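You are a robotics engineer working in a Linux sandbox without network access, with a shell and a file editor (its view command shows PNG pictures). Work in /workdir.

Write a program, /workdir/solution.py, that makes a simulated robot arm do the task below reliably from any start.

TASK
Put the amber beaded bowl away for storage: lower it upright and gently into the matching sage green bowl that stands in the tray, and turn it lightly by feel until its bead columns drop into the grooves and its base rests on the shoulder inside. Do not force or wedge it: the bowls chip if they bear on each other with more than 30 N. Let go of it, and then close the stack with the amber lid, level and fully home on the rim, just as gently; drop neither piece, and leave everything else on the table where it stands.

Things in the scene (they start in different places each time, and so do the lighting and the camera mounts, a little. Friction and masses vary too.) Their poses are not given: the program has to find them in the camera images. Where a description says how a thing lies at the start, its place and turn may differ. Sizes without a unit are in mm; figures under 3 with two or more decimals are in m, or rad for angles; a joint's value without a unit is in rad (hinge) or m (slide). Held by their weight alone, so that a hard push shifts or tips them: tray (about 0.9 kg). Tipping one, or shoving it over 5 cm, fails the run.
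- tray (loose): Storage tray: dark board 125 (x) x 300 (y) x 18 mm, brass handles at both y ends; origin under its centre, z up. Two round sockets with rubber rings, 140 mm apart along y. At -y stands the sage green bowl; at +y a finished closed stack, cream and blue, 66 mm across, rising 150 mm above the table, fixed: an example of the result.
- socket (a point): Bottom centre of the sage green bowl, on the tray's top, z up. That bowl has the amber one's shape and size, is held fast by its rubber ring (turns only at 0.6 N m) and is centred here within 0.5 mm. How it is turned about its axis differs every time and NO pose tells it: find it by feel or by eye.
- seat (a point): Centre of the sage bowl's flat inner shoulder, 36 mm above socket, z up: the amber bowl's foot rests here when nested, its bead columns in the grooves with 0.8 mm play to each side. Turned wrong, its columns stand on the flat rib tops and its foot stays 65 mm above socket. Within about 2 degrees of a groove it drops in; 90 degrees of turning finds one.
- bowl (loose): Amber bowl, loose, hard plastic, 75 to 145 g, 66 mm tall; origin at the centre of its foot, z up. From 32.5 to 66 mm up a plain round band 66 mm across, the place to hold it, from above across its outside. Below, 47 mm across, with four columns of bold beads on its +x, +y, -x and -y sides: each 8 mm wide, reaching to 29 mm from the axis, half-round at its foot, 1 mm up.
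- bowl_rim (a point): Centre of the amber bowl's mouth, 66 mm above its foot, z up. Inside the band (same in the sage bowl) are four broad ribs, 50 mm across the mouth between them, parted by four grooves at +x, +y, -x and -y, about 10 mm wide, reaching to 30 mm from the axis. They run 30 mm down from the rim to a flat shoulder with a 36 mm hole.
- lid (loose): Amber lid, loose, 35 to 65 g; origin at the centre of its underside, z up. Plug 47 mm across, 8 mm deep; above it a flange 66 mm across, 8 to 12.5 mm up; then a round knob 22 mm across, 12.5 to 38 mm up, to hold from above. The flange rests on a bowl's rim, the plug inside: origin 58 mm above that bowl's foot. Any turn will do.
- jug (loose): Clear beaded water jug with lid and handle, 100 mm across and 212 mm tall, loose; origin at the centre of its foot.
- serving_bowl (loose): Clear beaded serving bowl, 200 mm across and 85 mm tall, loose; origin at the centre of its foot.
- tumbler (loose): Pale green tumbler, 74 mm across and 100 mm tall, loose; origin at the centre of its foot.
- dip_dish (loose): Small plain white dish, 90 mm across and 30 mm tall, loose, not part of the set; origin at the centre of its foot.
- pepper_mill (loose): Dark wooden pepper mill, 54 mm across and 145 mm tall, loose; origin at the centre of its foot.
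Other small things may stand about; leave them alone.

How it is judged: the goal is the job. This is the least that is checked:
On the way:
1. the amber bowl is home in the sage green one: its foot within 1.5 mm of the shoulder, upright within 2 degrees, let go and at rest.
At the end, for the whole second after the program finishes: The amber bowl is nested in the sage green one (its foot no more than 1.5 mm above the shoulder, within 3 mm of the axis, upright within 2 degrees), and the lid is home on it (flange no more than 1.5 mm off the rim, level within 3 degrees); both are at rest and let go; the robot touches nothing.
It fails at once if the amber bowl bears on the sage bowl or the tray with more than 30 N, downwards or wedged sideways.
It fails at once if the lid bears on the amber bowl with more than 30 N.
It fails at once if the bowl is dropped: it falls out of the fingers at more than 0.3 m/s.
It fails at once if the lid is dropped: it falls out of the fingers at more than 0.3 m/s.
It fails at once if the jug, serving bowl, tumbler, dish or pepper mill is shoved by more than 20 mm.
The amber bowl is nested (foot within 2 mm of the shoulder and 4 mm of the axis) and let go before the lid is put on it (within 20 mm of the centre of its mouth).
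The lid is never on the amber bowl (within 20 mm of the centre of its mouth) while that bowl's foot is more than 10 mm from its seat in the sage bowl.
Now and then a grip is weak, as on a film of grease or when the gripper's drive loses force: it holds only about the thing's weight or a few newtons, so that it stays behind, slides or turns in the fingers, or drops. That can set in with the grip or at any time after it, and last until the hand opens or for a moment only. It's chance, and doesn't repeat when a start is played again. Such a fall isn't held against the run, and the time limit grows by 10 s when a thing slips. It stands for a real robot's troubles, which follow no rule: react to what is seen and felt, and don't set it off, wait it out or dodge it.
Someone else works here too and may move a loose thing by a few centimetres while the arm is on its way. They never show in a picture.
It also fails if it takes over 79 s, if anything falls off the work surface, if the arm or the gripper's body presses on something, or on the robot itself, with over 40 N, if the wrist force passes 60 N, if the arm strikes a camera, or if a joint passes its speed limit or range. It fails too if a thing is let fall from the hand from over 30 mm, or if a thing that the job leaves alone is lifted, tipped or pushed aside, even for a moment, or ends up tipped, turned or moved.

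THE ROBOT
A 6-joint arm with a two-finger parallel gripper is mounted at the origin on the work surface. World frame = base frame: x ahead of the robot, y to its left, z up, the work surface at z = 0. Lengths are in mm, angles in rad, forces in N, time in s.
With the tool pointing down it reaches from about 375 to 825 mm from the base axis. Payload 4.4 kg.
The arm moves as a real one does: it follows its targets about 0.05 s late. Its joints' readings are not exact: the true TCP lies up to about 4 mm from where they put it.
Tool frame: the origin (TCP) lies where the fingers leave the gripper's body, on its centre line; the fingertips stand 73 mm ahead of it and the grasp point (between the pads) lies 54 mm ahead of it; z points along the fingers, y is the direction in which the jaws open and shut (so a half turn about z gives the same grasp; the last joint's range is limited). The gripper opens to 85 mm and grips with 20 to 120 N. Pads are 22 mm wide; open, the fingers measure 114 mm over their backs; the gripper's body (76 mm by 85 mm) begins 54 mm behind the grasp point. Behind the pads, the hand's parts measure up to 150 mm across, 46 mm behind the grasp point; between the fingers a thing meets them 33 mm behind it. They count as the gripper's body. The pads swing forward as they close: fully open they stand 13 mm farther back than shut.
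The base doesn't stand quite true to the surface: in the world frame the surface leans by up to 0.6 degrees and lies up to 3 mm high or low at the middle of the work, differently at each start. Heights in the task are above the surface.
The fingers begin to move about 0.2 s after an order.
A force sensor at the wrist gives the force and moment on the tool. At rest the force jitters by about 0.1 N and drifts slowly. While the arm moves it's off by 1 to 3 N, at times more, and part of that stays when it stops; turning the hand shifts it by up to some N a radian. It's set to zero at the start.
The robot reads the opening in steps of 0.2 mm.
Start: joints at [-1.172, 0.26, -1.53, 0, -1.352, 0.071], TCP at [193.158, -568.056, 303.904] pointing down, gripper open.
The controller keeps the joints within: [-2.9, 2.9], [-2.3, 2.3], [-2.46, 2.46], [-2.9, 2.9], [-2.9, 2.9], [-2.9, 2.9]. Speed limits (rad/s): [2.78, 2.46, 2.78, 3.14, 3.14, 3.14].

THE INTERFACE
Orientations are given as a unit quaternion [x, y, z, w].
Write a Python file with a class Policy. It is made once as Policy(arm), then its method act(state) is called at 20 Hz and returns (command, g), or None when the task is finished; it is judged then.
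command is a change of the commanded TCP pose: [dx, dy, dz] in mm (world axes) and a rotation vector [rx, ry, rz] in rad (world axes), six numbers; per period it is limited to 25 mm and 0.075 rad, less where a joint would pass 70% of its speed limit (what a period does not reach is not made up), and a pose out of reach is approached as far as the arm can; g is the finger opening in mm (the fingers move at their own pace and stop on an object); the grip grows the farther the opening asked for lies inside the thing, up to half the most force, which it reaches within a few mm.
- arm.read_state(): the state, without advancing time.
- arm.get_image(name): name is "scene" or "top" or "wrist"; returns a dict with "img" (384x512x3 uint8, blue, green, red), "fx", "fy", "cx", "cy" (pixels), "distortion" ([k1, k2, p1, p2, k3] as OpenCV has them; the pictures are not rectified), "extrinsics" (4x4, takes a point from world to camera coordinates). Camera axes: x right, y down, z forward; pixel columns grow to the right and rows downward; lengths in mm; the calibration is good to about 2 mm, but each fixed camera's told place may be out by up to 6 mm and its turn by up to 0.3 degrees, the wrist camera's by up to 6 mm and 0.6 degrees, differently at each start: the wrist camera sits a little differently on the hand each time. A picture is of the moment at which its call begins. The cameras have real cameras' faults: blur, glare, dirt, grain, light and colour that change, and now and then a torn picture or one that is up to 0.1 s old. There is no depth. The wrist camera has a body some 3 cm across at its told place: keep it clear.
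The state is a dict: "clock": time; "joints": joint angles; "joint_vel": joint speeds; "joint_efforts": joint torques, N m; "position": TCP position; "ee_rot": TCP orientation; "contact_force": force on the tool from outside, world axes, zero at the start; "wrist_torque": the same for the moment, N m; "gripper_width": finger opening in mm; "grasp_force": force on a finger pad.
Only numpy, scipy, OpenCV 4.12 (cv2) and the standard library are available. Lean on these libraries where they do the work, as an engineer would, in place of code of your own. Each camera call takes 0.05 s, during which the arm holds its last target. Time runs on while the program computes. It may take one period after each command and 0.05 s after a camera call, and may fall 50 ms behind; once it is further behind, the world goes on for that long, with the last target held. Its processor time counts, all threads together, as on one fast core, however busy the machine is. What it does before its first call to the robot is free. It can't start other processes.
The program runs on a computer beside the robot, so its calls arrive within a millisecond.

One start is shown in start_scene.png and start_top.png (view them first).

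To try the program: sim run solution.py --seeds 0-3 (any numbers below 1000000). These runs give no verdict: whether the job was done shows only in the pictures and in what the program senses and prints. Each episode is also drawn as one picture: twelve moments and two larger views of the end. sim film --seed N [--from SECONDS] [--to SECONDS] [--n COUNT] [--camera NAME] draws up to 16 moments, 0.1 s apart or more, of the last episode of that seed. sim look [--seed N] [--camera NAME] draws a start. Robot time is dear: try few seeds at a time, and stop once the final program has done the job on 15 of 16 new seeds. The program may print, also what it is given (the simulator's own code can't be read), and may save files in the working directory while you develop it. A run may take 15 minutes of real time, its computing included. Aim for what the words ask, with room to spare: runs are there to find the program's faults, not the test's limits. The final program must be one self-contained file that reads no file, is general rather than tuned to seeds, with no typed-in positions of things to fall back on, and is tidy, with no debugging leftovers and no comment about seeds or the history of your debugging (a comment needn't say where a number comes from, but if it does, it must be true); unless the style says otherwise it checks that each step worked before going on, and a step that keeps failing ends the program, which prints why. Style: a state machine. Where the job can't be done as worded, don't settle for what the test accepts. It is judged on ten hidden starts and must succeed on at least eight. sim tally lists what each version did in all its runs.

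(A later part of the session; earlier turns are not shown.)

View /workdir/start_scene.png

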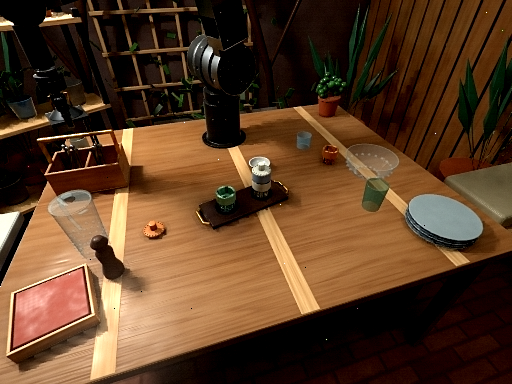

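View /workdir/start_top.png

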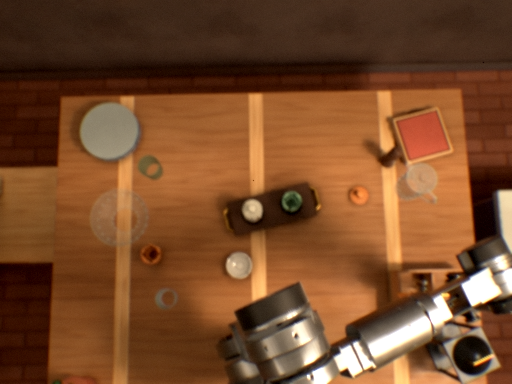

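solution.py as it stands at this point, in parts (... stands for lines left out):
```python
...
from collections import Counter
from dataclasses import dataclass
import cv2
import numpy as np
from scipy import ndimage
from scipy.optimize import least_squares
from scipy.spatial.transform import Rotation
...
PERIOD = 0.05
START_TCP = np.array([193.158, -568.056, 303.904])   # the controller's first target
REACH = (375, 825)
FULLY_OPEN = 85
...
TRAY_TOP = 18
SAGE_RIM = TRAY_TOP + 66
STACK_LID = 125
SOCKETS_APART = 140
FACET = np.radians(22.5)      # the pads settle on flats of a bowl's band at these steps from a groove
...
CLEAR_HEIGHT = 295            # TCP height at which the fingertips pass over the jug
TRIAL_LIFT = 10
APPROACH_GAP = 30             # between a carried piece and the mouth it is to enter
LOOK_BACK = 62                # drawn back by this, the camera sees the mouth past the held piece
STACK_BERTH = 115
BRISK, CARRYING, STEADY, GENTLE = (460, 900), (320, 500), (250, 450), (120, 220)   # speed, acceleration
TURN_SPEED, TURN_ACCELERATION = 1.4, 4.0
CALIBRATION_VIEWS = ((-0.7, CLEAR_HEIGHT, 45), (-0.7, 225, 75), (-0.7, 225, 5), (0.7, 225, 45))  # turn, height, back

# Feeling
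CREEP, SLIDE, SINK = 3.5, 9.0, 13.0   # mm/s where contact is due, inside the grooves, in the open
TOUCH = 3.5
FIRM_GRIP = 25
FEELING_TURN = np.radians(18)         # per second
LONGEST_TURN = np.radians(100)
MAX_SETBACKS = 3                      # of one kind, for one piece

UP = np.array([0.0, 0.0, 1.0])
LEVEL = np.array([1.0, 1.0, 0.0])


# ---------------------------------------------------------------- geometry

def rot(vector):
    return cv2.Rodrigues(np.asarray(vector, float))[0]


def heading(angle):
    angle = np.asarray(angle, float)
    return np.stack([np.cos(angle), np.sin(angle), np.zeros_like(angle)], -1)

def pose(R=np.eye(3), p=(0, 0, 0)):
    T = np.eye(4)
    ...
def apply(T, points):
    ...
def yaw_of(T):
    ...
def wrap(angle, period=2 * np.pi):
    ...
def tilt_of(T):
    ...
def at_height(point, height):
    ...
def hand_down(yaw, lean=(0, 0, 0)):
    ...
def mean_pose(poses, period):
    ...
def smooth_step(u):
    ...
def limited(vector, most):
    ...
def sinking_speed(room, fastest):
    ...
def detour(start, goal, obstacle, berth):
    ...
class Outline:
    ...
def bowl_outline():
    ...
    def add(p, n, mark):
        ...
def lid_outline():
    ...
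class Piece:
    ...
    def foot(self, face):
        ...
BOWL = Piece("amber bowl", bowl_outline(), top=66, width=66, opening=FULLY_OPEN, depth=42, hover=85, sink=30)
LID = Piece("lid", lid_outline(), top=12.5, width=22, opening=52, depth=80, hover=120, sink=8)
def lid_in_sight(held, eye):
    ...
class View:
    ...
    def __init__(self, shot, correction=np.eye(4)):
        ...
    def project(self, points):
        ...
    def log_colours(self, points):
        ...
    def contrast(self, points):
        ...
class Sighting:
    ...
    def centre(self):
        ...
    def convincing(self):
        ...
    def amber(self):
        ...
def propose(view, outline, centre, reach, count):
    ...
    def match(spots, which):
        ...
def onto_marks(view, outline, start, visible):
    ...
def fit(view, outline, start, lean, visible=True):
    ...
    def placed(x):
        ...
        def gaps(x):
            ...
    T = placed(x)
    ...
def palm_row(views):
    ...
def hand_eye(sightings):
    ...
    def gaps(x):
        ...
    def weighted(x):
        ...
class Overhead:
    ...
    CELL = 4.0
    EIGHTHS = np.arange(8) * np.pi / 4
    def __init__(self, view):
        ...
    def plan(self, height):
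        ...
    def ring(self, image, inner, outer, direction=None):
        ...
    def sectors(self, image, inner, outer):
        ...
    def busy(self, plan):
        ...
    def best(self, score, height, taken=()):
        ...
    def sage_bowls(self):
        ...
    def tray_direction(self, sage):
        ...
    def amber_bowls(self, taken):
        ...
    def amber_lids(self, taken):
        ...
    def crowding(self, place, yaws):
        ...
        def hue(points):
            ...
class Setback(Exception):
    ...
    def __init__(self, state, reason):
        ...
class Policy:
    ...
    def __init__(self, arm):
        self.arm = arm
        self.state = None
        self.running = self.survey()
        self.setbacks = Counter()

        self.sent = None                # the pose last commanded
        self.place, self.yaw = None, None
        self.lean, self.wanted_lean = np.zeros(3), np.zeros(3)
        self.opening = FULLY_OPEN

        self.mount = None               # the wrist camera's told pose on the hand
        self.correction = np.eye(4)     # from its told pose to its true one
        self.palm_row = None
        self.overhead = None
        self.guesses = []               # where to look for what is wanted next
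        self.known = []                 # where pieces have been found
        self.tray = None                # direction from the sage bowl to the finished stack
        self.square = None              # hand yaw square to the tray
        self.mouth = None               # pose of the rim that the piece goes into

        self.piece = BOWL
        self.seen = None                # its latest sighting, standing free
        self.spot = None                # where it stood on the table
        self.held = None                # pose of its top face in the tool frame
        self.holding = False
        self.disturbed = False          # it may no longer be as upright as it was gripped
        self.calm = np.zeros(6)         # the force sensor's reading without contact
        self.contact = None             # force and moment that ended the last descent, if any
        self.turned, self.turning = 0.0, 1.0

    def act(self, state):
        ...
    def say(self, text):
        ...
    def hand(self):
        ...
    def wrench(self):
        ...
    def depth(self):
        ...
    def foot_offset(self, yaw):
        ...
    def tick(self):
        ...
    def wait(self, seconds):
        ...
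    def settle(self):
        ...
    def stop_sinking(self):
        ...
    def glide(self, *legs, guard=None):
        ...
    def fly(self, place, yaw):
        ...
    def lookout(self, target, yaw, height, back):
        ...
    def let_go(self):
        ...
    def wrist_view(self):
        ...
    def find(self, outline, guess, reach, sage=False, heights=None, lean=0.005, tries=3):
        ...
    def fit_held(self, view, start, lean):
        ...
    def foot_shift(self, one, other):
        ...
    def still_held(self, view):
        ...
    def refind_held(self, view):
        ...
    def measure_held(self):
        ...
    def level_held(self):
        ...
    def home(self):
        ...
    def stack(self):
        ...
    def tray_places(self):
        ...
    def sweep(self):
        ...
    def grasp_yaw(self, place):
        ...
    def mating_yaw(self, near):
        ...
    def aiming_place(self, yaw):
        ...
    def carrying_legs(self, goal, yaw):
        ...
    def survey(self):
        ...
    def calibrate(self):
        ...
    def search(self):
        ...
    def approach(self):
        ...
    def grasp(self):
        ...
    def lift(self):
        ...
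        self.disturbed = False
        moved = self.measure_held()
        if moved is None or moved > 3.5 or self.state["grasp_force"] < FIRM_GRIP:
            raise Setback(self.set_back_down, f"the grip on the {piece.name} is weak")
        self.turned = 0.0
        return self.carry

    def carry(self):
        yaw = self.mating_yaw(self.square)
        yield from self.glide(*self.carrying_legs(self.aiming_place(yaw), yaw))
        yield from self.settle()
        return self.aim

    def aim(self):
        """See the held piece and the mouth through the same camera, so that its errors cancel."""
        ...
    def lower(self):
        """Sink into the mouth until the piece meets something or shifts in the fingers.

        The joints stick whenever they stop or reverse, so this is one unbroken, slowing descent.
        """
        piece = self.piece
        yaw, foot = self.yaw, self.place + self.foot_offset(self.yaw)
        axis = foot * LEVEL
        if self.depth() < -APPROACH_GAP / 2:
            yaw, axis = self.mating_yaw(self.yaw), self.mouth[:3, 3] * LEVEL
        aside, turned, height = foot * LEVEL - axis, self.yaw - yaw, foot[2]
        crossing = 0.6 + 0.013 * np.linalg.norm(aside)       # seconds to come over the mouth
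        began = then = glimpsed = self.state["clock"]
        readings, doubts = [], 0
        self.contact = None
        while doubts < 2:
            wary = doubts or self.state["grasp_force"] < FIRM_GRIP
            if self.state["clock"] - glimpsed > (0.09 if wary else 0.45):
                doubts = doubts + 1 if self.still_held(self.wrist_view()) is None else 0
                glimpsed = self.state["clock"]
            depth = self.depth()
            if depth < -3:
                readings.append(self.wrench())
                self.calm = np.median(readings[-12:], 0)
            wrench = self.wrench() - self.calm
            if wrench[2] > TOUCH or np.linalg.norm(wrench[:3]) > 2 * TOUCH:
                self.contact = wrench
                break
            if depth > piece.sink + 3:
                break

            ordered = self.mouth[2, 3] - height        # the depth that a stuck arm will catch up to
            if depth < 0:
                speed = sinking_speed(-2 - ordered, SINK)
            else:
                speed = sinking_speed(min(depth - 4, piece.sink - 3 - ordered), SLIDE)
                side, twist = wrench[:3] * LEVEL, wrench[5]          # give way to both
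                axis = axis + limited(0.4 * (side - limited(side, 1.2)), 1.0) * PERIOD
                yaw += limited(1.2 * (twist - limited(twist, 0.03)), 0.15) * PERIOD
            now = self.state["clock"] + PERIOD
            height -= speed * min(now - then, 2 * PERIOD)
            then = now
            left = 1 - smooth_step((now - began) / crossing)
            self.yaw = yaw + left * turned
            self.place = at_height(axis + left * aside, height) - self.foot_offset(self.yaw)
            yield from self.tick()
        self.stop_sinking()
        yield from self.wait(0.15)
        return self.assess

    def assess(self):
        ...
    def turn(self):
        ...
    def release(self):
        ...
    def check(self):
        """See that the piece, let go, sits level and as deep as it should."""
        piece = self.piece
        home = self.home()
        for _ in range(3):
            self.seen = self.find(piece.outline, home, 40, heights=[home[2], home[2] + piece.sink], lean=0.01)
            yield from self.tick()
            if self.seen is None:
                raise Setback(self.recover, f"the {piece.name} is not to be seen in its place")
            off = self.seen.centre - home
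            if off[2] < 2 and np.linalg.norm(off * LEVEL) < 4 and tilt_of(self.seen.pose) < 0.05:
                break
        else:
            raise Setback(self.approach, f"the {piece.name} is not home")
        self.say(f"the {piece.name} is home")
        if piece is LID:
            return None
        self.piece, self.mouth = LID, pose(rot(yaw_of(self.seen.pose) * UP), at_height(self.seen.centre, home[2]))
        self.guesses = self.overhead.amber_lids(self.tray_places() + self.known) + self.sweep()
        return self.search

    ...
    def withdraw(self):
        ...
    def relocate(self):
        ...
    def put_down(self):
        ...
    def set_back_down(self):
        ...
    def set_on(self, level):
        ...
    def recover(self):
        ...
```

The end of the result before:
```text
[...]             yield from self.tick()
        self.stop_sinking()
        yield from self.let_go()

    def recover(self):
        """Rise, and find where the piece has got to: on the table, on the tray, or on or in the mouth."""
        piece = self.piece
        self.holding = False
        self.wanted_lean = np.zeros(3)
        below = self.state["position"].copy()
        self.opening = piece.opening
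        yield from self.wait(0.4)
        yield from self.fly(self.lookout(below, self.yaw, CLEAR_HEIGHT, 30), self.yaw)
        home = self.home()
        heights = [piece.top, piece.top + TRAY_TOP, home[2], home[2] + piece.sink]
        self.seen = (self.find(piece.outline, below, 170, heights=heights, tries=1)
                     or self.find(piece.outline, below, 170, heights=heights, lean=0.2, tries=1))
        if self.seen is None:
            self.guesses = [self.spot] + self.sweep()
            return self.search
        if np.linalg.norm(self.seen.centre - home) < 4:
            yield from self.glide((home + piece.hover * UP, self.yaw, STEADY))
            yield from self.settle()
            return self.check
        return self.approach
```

```bash
cd /workdir; python3 - <<'E'
s=open('solution.py').read()
def rep(a,b):
    global s
    assert s.count(a)==1,(s.count(a),a); s=s.replace(a,b)
rep('''                doubts = doubts + 1 if self.still_held(self.wrist_view()) is None else 0
                glimpsed = self.state["clock"]
''','''                held = self.still_held(self.wrist_view())
                doubts, glimpsed = doubts + 1 if held is None else 0, self.state["clock"]
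                slide = 0 if held is None else held[2, 3] - self.held[2, 3]
                if slide > 0.9:                        # creeping down the fingers: follow it and go on
                    self.held, height = pose(p=slide * UP) @ self.held, height - slide
''')
rep('''self.say(f"the {piece.name} is home")''','''self.say(f"the {piece.name} is home: seen {off[2]:+.1f} mm in height, "
                 f"{np.linalg.norm(off * LEVEL):.1f} mm off the axis")''')
rep('''    def carry(self):
''','''    def carry(self):
        """Bring the piece to just short of the mouth, already turned to fit it."""
''')
rep('''        self.turned, self.turning = 0.0, 1.0
''','''        self.turned = 0.0               # how far the bowl has been turned by feel
        self.turning = 1.0              # and which way
''')
rep("        self.palm_row = None\n","        self.palm_row = None            # of the wrist picture, where the gripper's body begins\n")
rep('''        self.place, self.yaw = None, None
        self.lean, self.wanted_lean = np.zeros(3), np.zeros(3)
''','''        self.place, self.yaw = None, None                        # wanted of the TCP
        self.lean, self.wanted_lean = np.zeros(3), np.zeros(3)   # off the vertical, in the tool frame
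''')
rep("TOUCH = 3.5\nFIRM_GRIP = 25\n","TOUCH = 3.5                           # force that counts as contact\nFIRM_GRIP = 25                        # least pad force of a sound grip\n")
rep('''def rot(vector):
''','''def rot(vector):
    """The rotation matrix of a rotation vector."""
''')
open('solution.py','w').write(s)
E
python3 -m pyflakes solution.py; awk 'length>120{print FILENAME": "FNR": "length}' solution.py; wc -l solution.py; sed -n '60,345p' solution.py; sim run solution.py --seeds 200-205
```

```text
solution.py: 354: 126
1090 solution.py

def rot(vector):
    """The rotation matrix of a rotation vector."""
    return cv2.Rodrigues(np.asarray(vector, float))[0]


def heading(angle):
    angle = np.asarray(angle, float)
    return np.stack([np.cos(angle), np.sin(angle), np.zeros_like(angle)], -1)


def pose(R=np.eye(3), p=(0, 0, 0)):
    T = np.eye(4)
    T[:3, :3], T[:3, 3] = R, p
    return T


def apply(T, points):
    return points @ T[:3, :3].T + T[:3, 3]


def yaw_of(T):
    return np.arctan2(T[1, 0], T[0, 0])


def wrap(angle, period=2 * np.pi):
    return (angle + period / 2) % period - period / 2


def tilt_of(T):
    """Angle between a frame's z axis and the z axis, up or down, of the frame it is given in."""
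    return np.arccos(min(abs(T[2, 2]), 1))


def at_height(point, height):
    return np.array([point[0], point[1], height], float)


def hand_down(yaw, lean=(0, 0, 0)):
    return rot(yaw * UP) @ np.diag([1.0, -1.0, -1.0]) @ rot(lean)


def mean_pose(poses, period):
    """The mean of poses of a thing that looks the same when turned by period."""
    first = poses[0][:3, :3]
    turns = [T[:3, :3] @ rot(np.round(yaw_of(T[:3, :3].T @ first) / period) * period * UP) for T in poses]
    return pose(Rotation.from_matrix(turns).mean().as_matrix(), np.mean([T[:3, 3] for T in poses], 0))


def smooth_step(u):
    u = np.clip(u, 0, 1)
    return u ** 3 * (10 - 15 * u + 6 * u * u)


def limited(vector, most):
    return vector * min(1, most / max(np.linalg.norm(vector), 1e-9))


def sinking_speed(room, fastest):
    """A speed from which the hand slows smoothly to a creep within the room left."""
    return min(np.sqrt(CREEP ** 2 + 16 * max(room, 0)), fastest)


def detour(start, goal, obstacle, berth):
    """A waypoint that keeps a level path a berth away from an obstacle, or None if it needs none."""
    way = goal - start
    share = (obstacle - start) @ way / max(way @ way, 1)
    aside = start + share * way - obstacle
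    if not 0 < share < 1 or np.linalg.norm(aside) > berth:
        return None
    side = np.cross(UP, way) / np.linalg.norm(way)
    return obstacle + 1.2 * berth * side * (1 if aside @ side > 0 else -1)


# ---------------------------------------------------------------- the pieces

@dataclass
class Outline:
    """The edges of a piece's top face, in a frame at that face's centre."""
    points: np.ndarray
    normals: np.ndarray   # pointing off the face
    rings: tuple          # radii of its round edges
    period: float         # turn after which it looks the same
    marks: np.ndarray     # which points tell its turn


def bowl_outline():
    half = np.radians(11)
    points, normals, marks = [], [], []

    def add(p, n, mark):
        points.append(p), normals.append(n), marks.append(np.full(len(p), mark))

    for groove in np.arange(4) * np.pi / 2:
        a = heading(groove + np.radians(np.arange(3.75, 90, 7.5)))
        add(32.8 * a, a, False)
        a = heading(groove + np.radians(np.linspace(15, 75, 10)))
        add(25 * a, -a, False)
        a = heading(groove + np.radians([-6, 0, 6]))
        add(30 * a, -a, True)
        for side in (-1, 1):
            r = np.array([[26.2], [27.0], [27.8], [28.6]])
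            add(r * heading(groove + side * half), np.tile(heading(groove + side * (half - np.pi / 2)), (4, 1)), True)
    return Outline(np.vstack(points), np.vstack(normals), (33, 25), np.pi / 2, np.hstack(marks))


def lid_outline():
    edge = heading(np.radians(np.arange(0, 360, 6)))
    beads = 29.0 * heading(np.radians(np.arange(0, 360, 18))) + 0.5 * UP
    around = heading(np.radians(np.arange(0, 360, 18)[:, None] + [60, 120, 180, 240, 300]))
    points = np.vstack([32.7 * edge - 1.2 * UP, (beads[:, None] + 2.1 * around).reshape(-1, 3)])
    normals = np.vstack([edge, -around.reshape(-1, 3)])
    return Outline(points, normals, (33,), np.pi / 10, np.arange(len(points)) >= len(edge))


@dataclass
class Piece:
    name: str
    outline: Outline
    top: float        # height of the outlined face above the foot
    width: float      # where it is gripped
    opening: float    # of the fingers on the way down to it
    depth: float      # of the outlined face in the tool frame, when gripped
    hover: float      # the same, for the last look before gripping
    sink: float       # of the foot below the rim it goes into, when home

    def foot(self, face):
        return apply(face, -self.top * UP)


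BOWL = Piece("amber bowl", bowl_outline(), top=66, width=66, opening=FULLY_OPEN, depth=42, hover=85, sink=30)
LID = Piece("lid", lid_outline(), top=12.5, width=22, opening=52, depth=80, hover=120, sink=8)


def lid_in_sight(held, eye):
    """Which outline points of the held lid a camera at eye (tool frame) sees past the fingers and the knob."""
    points = LID.outline.points
    x, y, _ = apply(held, points).T
    eye = apply(np.linalg.inv(held), eye)
    at_knob_top = points + (eye - points) * 25.5 / eye[2]
    return (x > 8) | ((np.abs(y) < 8) & (np.linalg.norm(at_knob_top * LEVEL, axis=1) > 12.5))


# ---------------------------------------------------------------- vision

class View:
    """One picture, with the pose of the camera that took it."""

    def __init__(self, shot, correction=np.eye(4)):
        self.shot = shot
        self.image = shot["img"].astype(np.float32)
        self.camera = np.linalg.inv(shot["extrinsics"]) @ correction
        self.to_camera = np.linalg.inv(self.camera)

    def project(self, points):
        s = self.shot
        q = apply(self.to_camera, points)
        x, y = q[..., 0] / q[..., 2], q[..., 1] / q[..., 2]
        k1, k2, p1, p2, k3 = s["distortion"]
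        r = x * x + y * y
        d = 1 + r * (k1 + r * (k2 + r * k3))
        return np.stack([s["fx"] * (x * d + 2 * p1 * x * y + p2 * (r + 2 * x * x)) + s["cx"],
                         s["fy"] * (y * d + p1 * (r + 2 * y * y) + 2 * p2 * x * y) + s["cy"]], -1)

    def log_colours(self, points):
        """Logarithms of blue, green and red at a 2-D array of world points."""
        pixels = self.project(points).astype(np.float32)
        colours = cv2.remap(self.image, pixels, None, cv2.INTER_CUBIC, borderMode=cv2.BORDER_REPLICATE)
        return np.log(np.maximum(colours, 0) + 12)

    def contrast(self, points):
        """Brightness and two hue channels, in which shadows count for little."""
        mix = np.array([[0.3, 0.4, 0.3], [-1.5, 0, 1.5], [0, -1, 1]], np.float32)
        return cv2.transform(self.log_colours(points), mix)


@dataclass
class Sighting:
    view: View
    pose: np.ndarray      # of the top face's centre, z up
    support: float        # share of the outline found in the picture
    marked: float         # the same for the grooves or beads alone
    colour: np.ndarray    # mean log colour inside the outline

    @property
    def centre(self):
        return self.pose[:3, 3]

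    @property
    def convincing(self):
        return self.support > 0.58 and self.marked > 0.5

    @property
    def amber(self):
        blue, green, red = self.colour
        return (red - green) + (red - blue) > 0.22


def propose(view, outline, centre, reach, count):
    """Rough poses of an outline on the level plane through centre, within reach of it."""
    n = int(reach) + 38
    x, y = np.mgrid[-n:n + 1, -n:n + 1].astype(float)
    plan = cv2.GaussianBlur(view.contrast(centre + np.dstack([x, y, 0 * x])), (0, 0), 0.8)
    gx, gy = cv2.Sobel(plan, -1, 0, 1, scale=1 / 8), cv2.Sobel(plan, -1, 1, 0, scale=1 / 8)
    xx, yy, xy = (np.einsum("ijk,ijk->ij", a, b) for a, b in ((gx, gx), (gy, gy), (gx, gy)))
    strength = xx + yy + max(4 * float(np.median(xx + yy)), 2e-4)
    cos2, sin2 = (xx - yy) / strength, 2 * xy / strength     # edge direction, as a doubled angle

    kx, ky = np.mgrid[-37:38, -37:38]
    ring = sum(np.exp(-0.5 * (np.hypot(kx, ky) - r) ** 2) for r in outline.rings)
    angle = 2 * np.arctan2(ky, kx)
    roundness = cv2.filter2D(cos2, -1, ring * np.cos(angle)) + cv2.filter2D(sin2, -1, ring * np.sin(angle))
    peaks = np.argwhere((roundness == ndimage.maximum_filter(roundness, 11)) & (np.hypot(x, y) <= reach))
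    peaks = peaks[np.argsort(-roundness[tuple(peaks.T)])[:2 * count]]

    turns = np.arange(0, outline.period, np.radians(2))
    scales = np.array([0.96, 0.98, 1, 1.02, 1.04])
    shifts = np.array([a + 1j * b for a in range(-2, 3) for b in range(-2, 3)])
    spin = np.exp(1j * turns)[:, None]
    edges = (outline.points @ [1, 1j, 0]) * spin
    facing = ((outline.normals @ [1, 1j, 0]) * spin) ** 2
    field = np.dstack([cos2, sin2])

    def match(spots, which):
        where = np.stack([spots.imag, spots.real], -1).astype(np.float32).reshape(-1, spots.shape[-1], 2)
        f = cv2.remap(field, where, None, cv2.INTER_LINEAR).reshape(*spots.shape, 2)
        return (f[..., 0] * facing[which].real + f[..., 1] * facing[which].imag).mean(-1)

    found = []
    for i, j in peaks:
        scores = match(i + 1j * j + shifts[:, None, None] + edges, slice(None))
        a, k = np.unravel_index(scores.argmax(), scores.shape)
        spots = i + 1j * j + shifts[a] + 0.5 * shifts
        scores = match(spots[:, None, None] + scales[:, None] * edges[k], k)
        a, b = np.unravel_index(scores.argmax(), scores.shape)
        spot, scale = spots[a], scales[b]
        eye = view.camera[:3, 3]
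        p = eye + (centre + [spot.real - n, spot.imag - n, 0] - eye) / scale
        found.append((scores.max(), pose(rot(turns[k] * UP), p)))
    return [T for _, T in sorted(found, key=lambda f: -f[0])[:count]]


def onto_marks(view, outline, start, visible):
    """Turn a pose about its axis until the grooves or beads are darker than the face beside them.

    Edges alone would also fit the seams between the ribs, or the gaps between the beads.
    """
    marks = outline.marks & visible
    points, normals = outline.points[marks], outline.normals[marks]
    angles = np.arange(-outline.period / 2, outline.period / 2, np.radians(1))
    turns = [start @ pose(rot(a * UP)) for a in angles]
    inside, beside = (view.log_colours(np.array([apply(T, points + d * normals) for T in turns]))[..., 1]
                      for d in (1.3, -1.3))
    darker = np.clip(beside - inside, -0.3, 0.3).mean(1)
    return turns[ndimage.gaussian_filter1d(darker, 1.5, mode="wrap").argmax()]


def fit(view, outline, start, lean, visible=True):
    """Pull an outline onto the picture's edges; lean is how far it is expected to tilt from start."""
    visible = np.broadcast_to(visible, outline.marks.shape)
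    start = onto_marks(view, outline, start, visible)
    points, normals, marks = outline.points[visible], outline.normals[visible], outline.marks[visible]
    along = np.cross(UP, normals)
    slack = np.array([20, 20, 20, lean, lean, 0.3, 0.15])    # position, turn, bleeding of the edges
    x = np.zeros(7)

    def placed(x):
        return start @ pose(rot(x[3:6]), x[:3])

    for window in (2.0, 1.4, 1.0, 1.0):
        T = placed(x)
        steps = np.arange(-window - 0.6, window + 0.61, 0.15)
        line = points[:, None] + steps[:, None] * normals[:, None]
        profile = sum(view.contrast(apply(T, line + s * along[:, None])) for s in (-0.5, 0, 0.5)) / 3
        slope = np.linalg.norm(ndimage.gaussian_filter1d(profile, 1.7, axis=1, order=1, mode="nearest"), axis=2) / 0.15
        peak = np.zeros(slope.shape, bool)
        peak[:, 3:-3] = (slope[:, 3:-3] >= slope[:, 2:-4]) & (slope[:, 3:-3] > slope[:, 4:-2])
        k = np.clip((peak * slope * np.exp(-0.5 * (steps / window) ** 2)).argmax(1), 1, len(steps) - 2)
        rows = np.arange(len(k))
        before, top, after = slope[rows, k - 1], slope[rows, k], slope[rows, k + 1]
        offset = steps[k] + 0.075 * np.clip((before - after) / np.minimum(before - 2 * top + after, -1e-9), -1, 1)
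        weight = peak[rows, k] * top / (top + 0.08)
        target = view.project(apply(T, points + offset[:, None] * normals))
        base = view.project(apply(T, points))
        across = (view.project(apply(T, points + along)) - base)[:, ::-1] * [1, -1]
        across /= (across * (view.project(apply(T, points + normals)) - base)).sum(1, keepdims=True)
seed 200: ran (48.04 s, 0.94 s of it while the program computed)
  peaks (forces smoothed over 0.04 s; joint_speed as a share of its limit): {'wrist_N': 6.32, 'joint_speed': 0.51}
  printed:
     29.0 s  the amber bowl is home: seen -0.2 mm in height, 0.3 mm off the axis
     46.7 s  the lid is home: seen +0.2 mm in height, 0.1 mm off the axis
seed 201: ran (47.53 s, 0.73 s of it while the program computed)
  peaks (forces smoothed over 0.04 s; joint_speed as a share of its limit): {'wrist_N': 7.09, 'joint_speed': 0.48}
  printed:
     28.6 s  the amber bowl is home: seen -1.0 mm in height, 0.6 mm off the axis
     46.2 s  the lid is home: seen +0.1 mm in height, 0.2 mm off the axis
seed 202: ran (48.94 s, 1.24 s of it while the program computed)
  peaks (forces smoothed over 0.04 s; joint_speed as a share of its limit): {'wrist_N': 10.29, 'joint_speed': 0.59}
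  printed:
     30.4 s  the amber bowl is home: seen -1.4 mm in height, 0.5 mm off the axis
     47.6 s  the lid is home: seen -0.5 mm in height, 0.3 mm off the axis
seed 203: ran (50.58 s, 0.92 s of it while the program computed)
  peaks (forces smoothed over 0.04 s; joint_speed as a share of its limit): {'wrist_N': 7.44, 'joint_speed': 0.46}; upsets: ['bowl was moved 23 mm at 11.7 s']
  printed:
     32.1 s  the amber bowl is home: seen -0.4 mm in height, 0.3 mm off the axis
     49.3 s  the lid is home: seen -0.2 mm in height, 0.2 mm off the axis
seed 204: ran (47.23 s, 0.68 s of it while the program computed)
  peaks (forces smoothed over 0.04 s; joint_speed as a share of its limit): {'wrist_N': 7.44, 'joint_speed': 0.49}
  printed:
     28.5 s  the amber bowl is home: seen -1.2 mm in height, 0.2 mm off the axis
     45.9 s  the lid is home: seen +0.6 mm in height, 0.0 mm off the axis
seed 205: ran (48.0 s, 0.95 s of it while the program computed)
  peaks (forces smoothed over 0.04 s; joint_speed as a share of its limit): {'wrist_N': 8.41, 'joint_speed': 0.48}; upsets: ['bowl was moved 21 mm at 10.9 s']
  printed:
     29.0 s  the amber bowl is home: seen -0.6 mm in height, 0.5 mm off the axis
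     46.7 s  the lid is home: seen +0.5 mm in height, 0.3 mm off the axis
seed 200 drawn, picture: /workdir/pics/film_28_200.png
seed 201 drawn, picture: /workdir/pics/film_28_201.png
seed 202 drawn, picture: /workdir/pics/film_28_202.png
seed 203 drawn, picture: /workdir/pics/film_28_203.png
seed 204 drawn, picture: /workdir/pics/film_28_204.png
seed 205 drawn, picture: /workdir/pics/film_28_205.png
6 run
```

```bash
cd /workdir; sim run solution.py --seeds 206-215
```

```text
seed 206: ran (61.93 s, 1.03 s of it while the program computed)
  peaks (forces smoothed over 0.04 s; joint_speed as a share of its limit): {'wrist_N': 7.5, 'joint_speed': 0.46}; upsets: ['bowl was moved 22 mm at 10.8 s']
  printed:
     28.7 s  the amber bowl is home: seen -0.3 mm in height, 1.0 mm off the axis
     36.3 s  the grip on the lid is weak
     43.0 s  the grip on the lid is weak
     60.6 s  the lid is home: seen +0.1 mm in height, 0.1 mm off the axis
seed 207: ran (57.44 s, 1.04 s of it while the program computed)
  peaks (forces smoothed over 0.04 s; joint_speed as a share of its limit): {'wrist_N': 10.68, 'joint_speed': 0.54}; upsets: ['bowl was moved 16 mm at 9.4 s']
  printed:
     20.8 s  the amber bowl has shifted in the fingers
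     31.9 s  the amber bowl is home: seen -0.6 mm in height, 0.7 mm off the axis
     39.3 s  the grip on the lid is weak
     56.1 s  the lid is home: seen +0.4 mm in height, 0.2 mm off the axis
seed 208: ran (49.25 s, 1.05 s of it while the program computed)
  peaks (forces smoothed over 0.04 s; joint_speed as a share of its limit): {'wrist_N': 7.72, 'joint_speed': 0.46}
  printed:
     30.2 s  the amber bowl is home: seen -0.8 mm in height, 0.3 mm off the axis
     48.0 s  the lid is home: seen +0.3 mm in height, 0.5 mm off the axis
seed 209: ran (48.98 s, 0.78 s of it while the program computed)
  peaks (forces smoothed over 0.04 s; joint_speed as a share of its limit): {'wrist_N': 8.24, 'joint_speed': 0.45}
  printed:
     30.7 s  the amber bowl is home: seen -0.4 mm in height, 0.3 mm off the axis
     47.7 s  the lid is home: seen +0.5 mm in height, 0.1 mm off the axis
seed 210: ran (48.23 s, 0.93 s of it while the program computed)
  peaks (forces smoothed over 0.04 s; joint_speed as a share of its limit): {'wrist_N': 11.7, 'joint_speed': 0.57}; upsets: ['bowl was moved 23 mm at 10.8 s']
  printed:
     30.4 s  the amber bowl is home: seen -0.7 mm in height, 0.3 mm off the axis
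     46.9 s  the lid is home: seen +0.4 mm in height, 0.3 mm off the axis
seed 211: ran (49.43 s, 0.97 s of it while the program computed)
  peaks (forces smoothed over 0.04 s; joint_speed as a share of its limit): {'wrist_N': 7.09, 'joint_speed': 0.46}; upsets: ['bowl was moved 22 mm at 10.5 s']
  printed:
     28.3 s  the amber bowl is home: seen -0.5 mm in height, 0.5 mm off the axis
     48.1 s  the lid is home: seen +0.1 mm in height, 0.4 mm off the axis
seed 212: ran (49.0 s, 1.05 s of it while the program computed)
  peaks (forces smoothed over 0.04 s; joint_speed as a share of its limit): {'wrist_N': 8.08, 'joint_speed': 0.46}
  printed:
     28.5 s  the amber bowl is home: seen -0.5 mm in height, 0.4 mm off the axis
     47.7 s  the lid is home: seen +0.6 mm in height, 0.2 mm off the axis
seed 213: ran (46.8 s, 1.05 s of it while the program computed)
  peaks (forces smoothed over 0.04 s; joint_speed as a share of its limit): {'wrist_N': 7.51, 'joint_speed': 0.45}
  printed:
     28.0 s  the amber bowl is home: seen -0.6 mm in height, 0.7 mm off the axis
     45.5 s  the lid is home: seen +0.1 mm in height, 0.1 mm off the axis
seed 214: ran (48.87 s, 0.97 s of it while the program computed)
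  peaks (forces smoothed over 0.04 s; joint_speed as a share of its limit): {'wrist_N': 8.53, 'joint_speed': 0.46}; upsets: ['bowl was moved 24 mm at 1.9 s']
  printed:
     29.3 s  the amber bowl is home: seen -0.8 mm in height, 1.0 mm off the axis
     47.6 s  the lid is home: seen +0.1 mm in height, 0.3 mm off the axis
seed 215: ran (48.25 s, 1.1 s of it while the program computed)
  peaks (forces smoothed over 0.04 s; joint_speed as a share of its limit): {'wrist_N': 6.63, 'joint_speed': 0.46}; upsets: ['bowl was moved 25 mm at 1.6 s']
  printed:
     29.1 s  the amber bowl is home: seen -0.9 mm in height, 0.4 mm off the axis
     47.0 s  the lid is home: seen +0.7 mm in height, 0.1 mm off the axis
seed 206 drawn, picture: /workdir/pics/film_38_206.png
seed 207 drawn, picture: /workdir/pics/film_38_207.png
seed 208 drawn, picture: /workdir/pics/film_38_208.png
seed 209 drawn, picture: /workdir/pics/film_38_209.png
seed 210 drawn, picture: /workdir/pics/film_38_210.png
seed 211 drawn, picture: /workdir/pics/film_38_211.png
seed 212 drawn, picture: /workdir/pics/film_38_212.png
seed 213 drawn, picture: /workdir/pics/film_38_213.png
seed 214 drawn, picture: /workdir/pics/film_38_214.png
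seed 215 drawn, picture: /workdir/pics/film_38_215.png
10 run
```

```bash
cd /workdir; python3 -c "
import cv2,numpy as np,glob
T=[]
for s in range(200,216):
    im=cv2.imread(glob.glob(f'pics/film_*_{s}.png')[0]); a=im[675+60:675+380,140:460]; b=cv2.resize(im[450:675,900:1200][40:180,80:220],(320,320),interpolation=cv2.INTER_CUBIC)
    T.append(cv2.putText(np.hstack([a,b])[:,:].copy(),str(s),(5,25),0,.8,(255,255,255),2))
cv2.imwrite('m1.png',cv2.resize(np.vstack([np.hstack(T[i:i+4]) for i in range(0,16,4)]),None,fx=.75,fy=.75,interpolation=cv2.INTER_AREA))"; sim tally | tail -9; grep -nE "seed|debug|open\(|pickle" solution.py
```

View /workdir/m1.png

```text
version 6, dev/run.py: 3 runs, on seeds 3-5; peak wrist force 17 N, highest fall 0 mm, largest shift of a thing to be left alone 0 mm
version 7, dev/run.py: 4 runs, on seeds 0,18,28-29; peak wrist force 32 N, highest fall 0 mm, largest shift of a thing to be left alone 0 mm
version 8, dev/run.py: 1 runs, on seeds 11; peak wrist force 10 N, highest fall 0 mm, largest shift of a thing to be left alone 0 mm
version 9, dev/run.py: 1 runs, on seeds 24; peak wrist force 2 N, highest fall 0 mm, largest shift of a thing to be left alone 0 mm
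version 10, dev/run.py: 1 runs, on seeds 24; peak wrist force 10 N, highest fall 0 mm, largest shift of a thing to be left alone 0 mm
version 11, dev/run.py: 1 runs, on seeds 31; peak wrist force 6 N, highest fall 11 mm, largest shift of a thing to be left alone 0 mm
version 12, dev/run.py: 1 runs, on seeds 34; peak wrist force 9 N, highest fall 0 mm, largest shift of a thing to be left alone 0 mm
version 13, dev/run.py: 4 runs, on seeds 100-103; peak wrist force 9 N, highest fall 0 mm, largest shift of a thing to be left alone 0 mm
version 14, solution.py as it stands: 16 runs, on seeds 200-215; peak wrist force 12 N, highest fall 0 mm, largest shift of a thing to be left alone 0 mm
```

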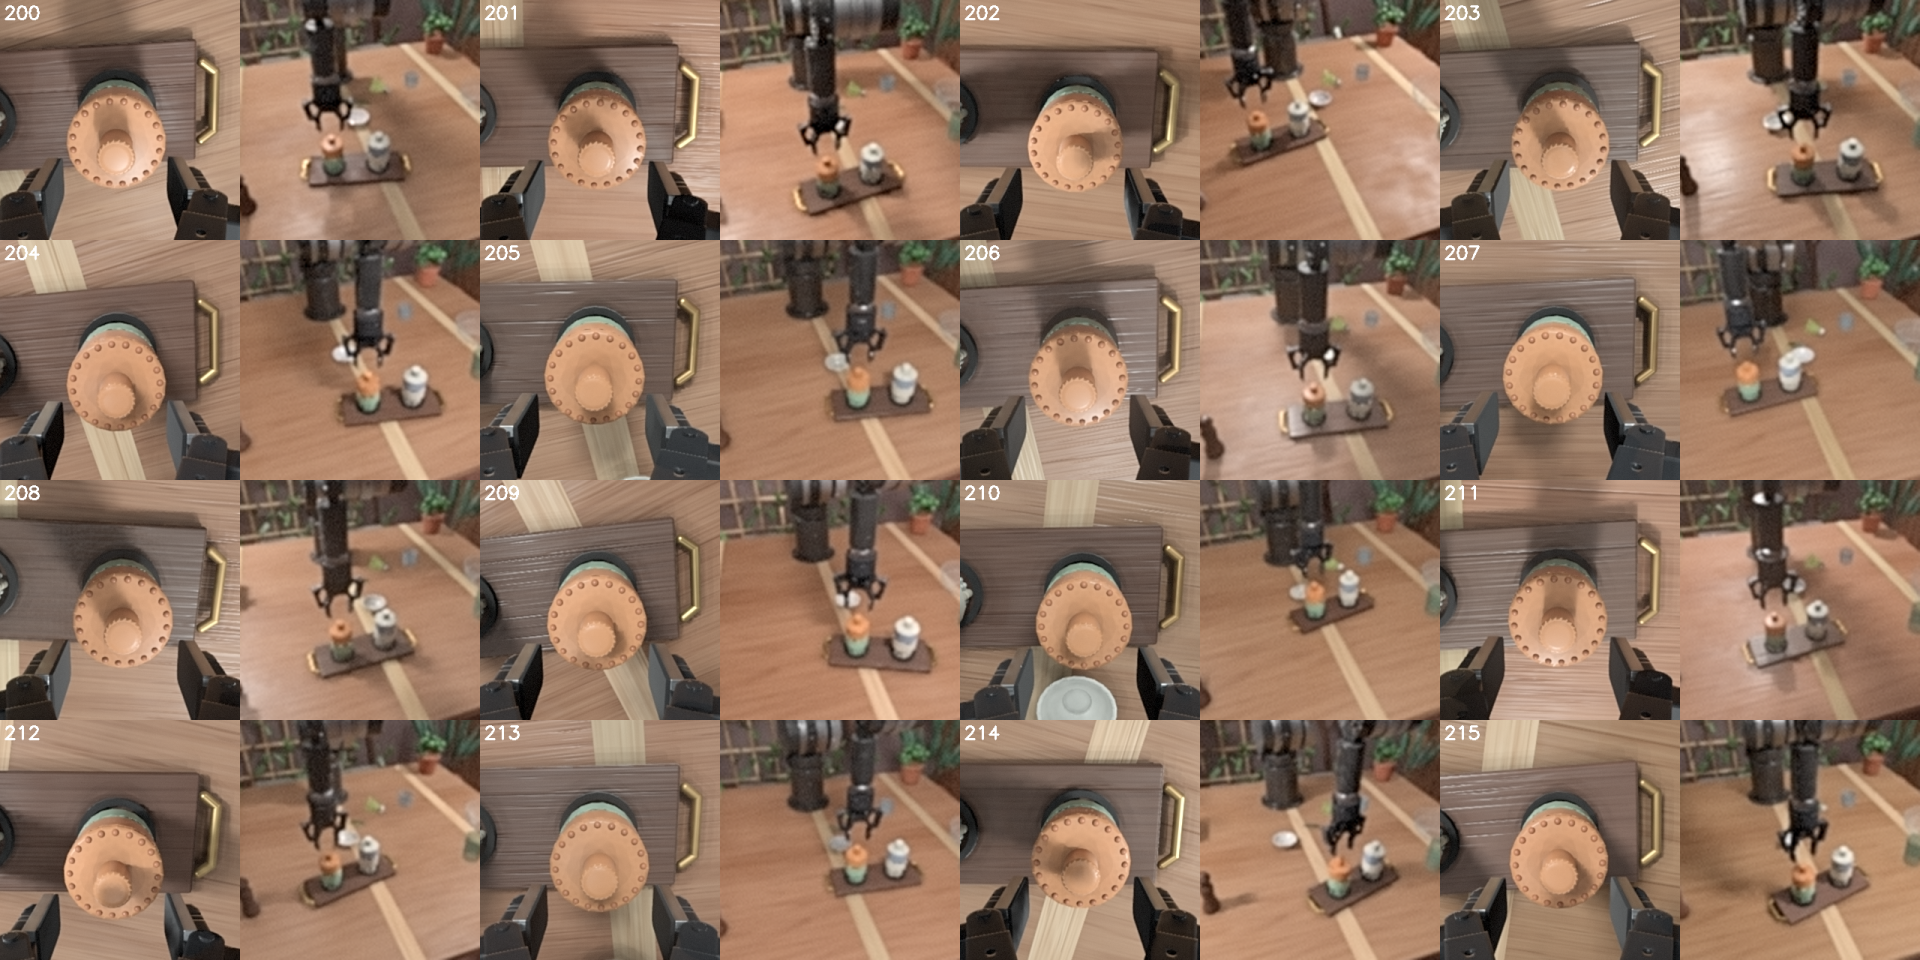

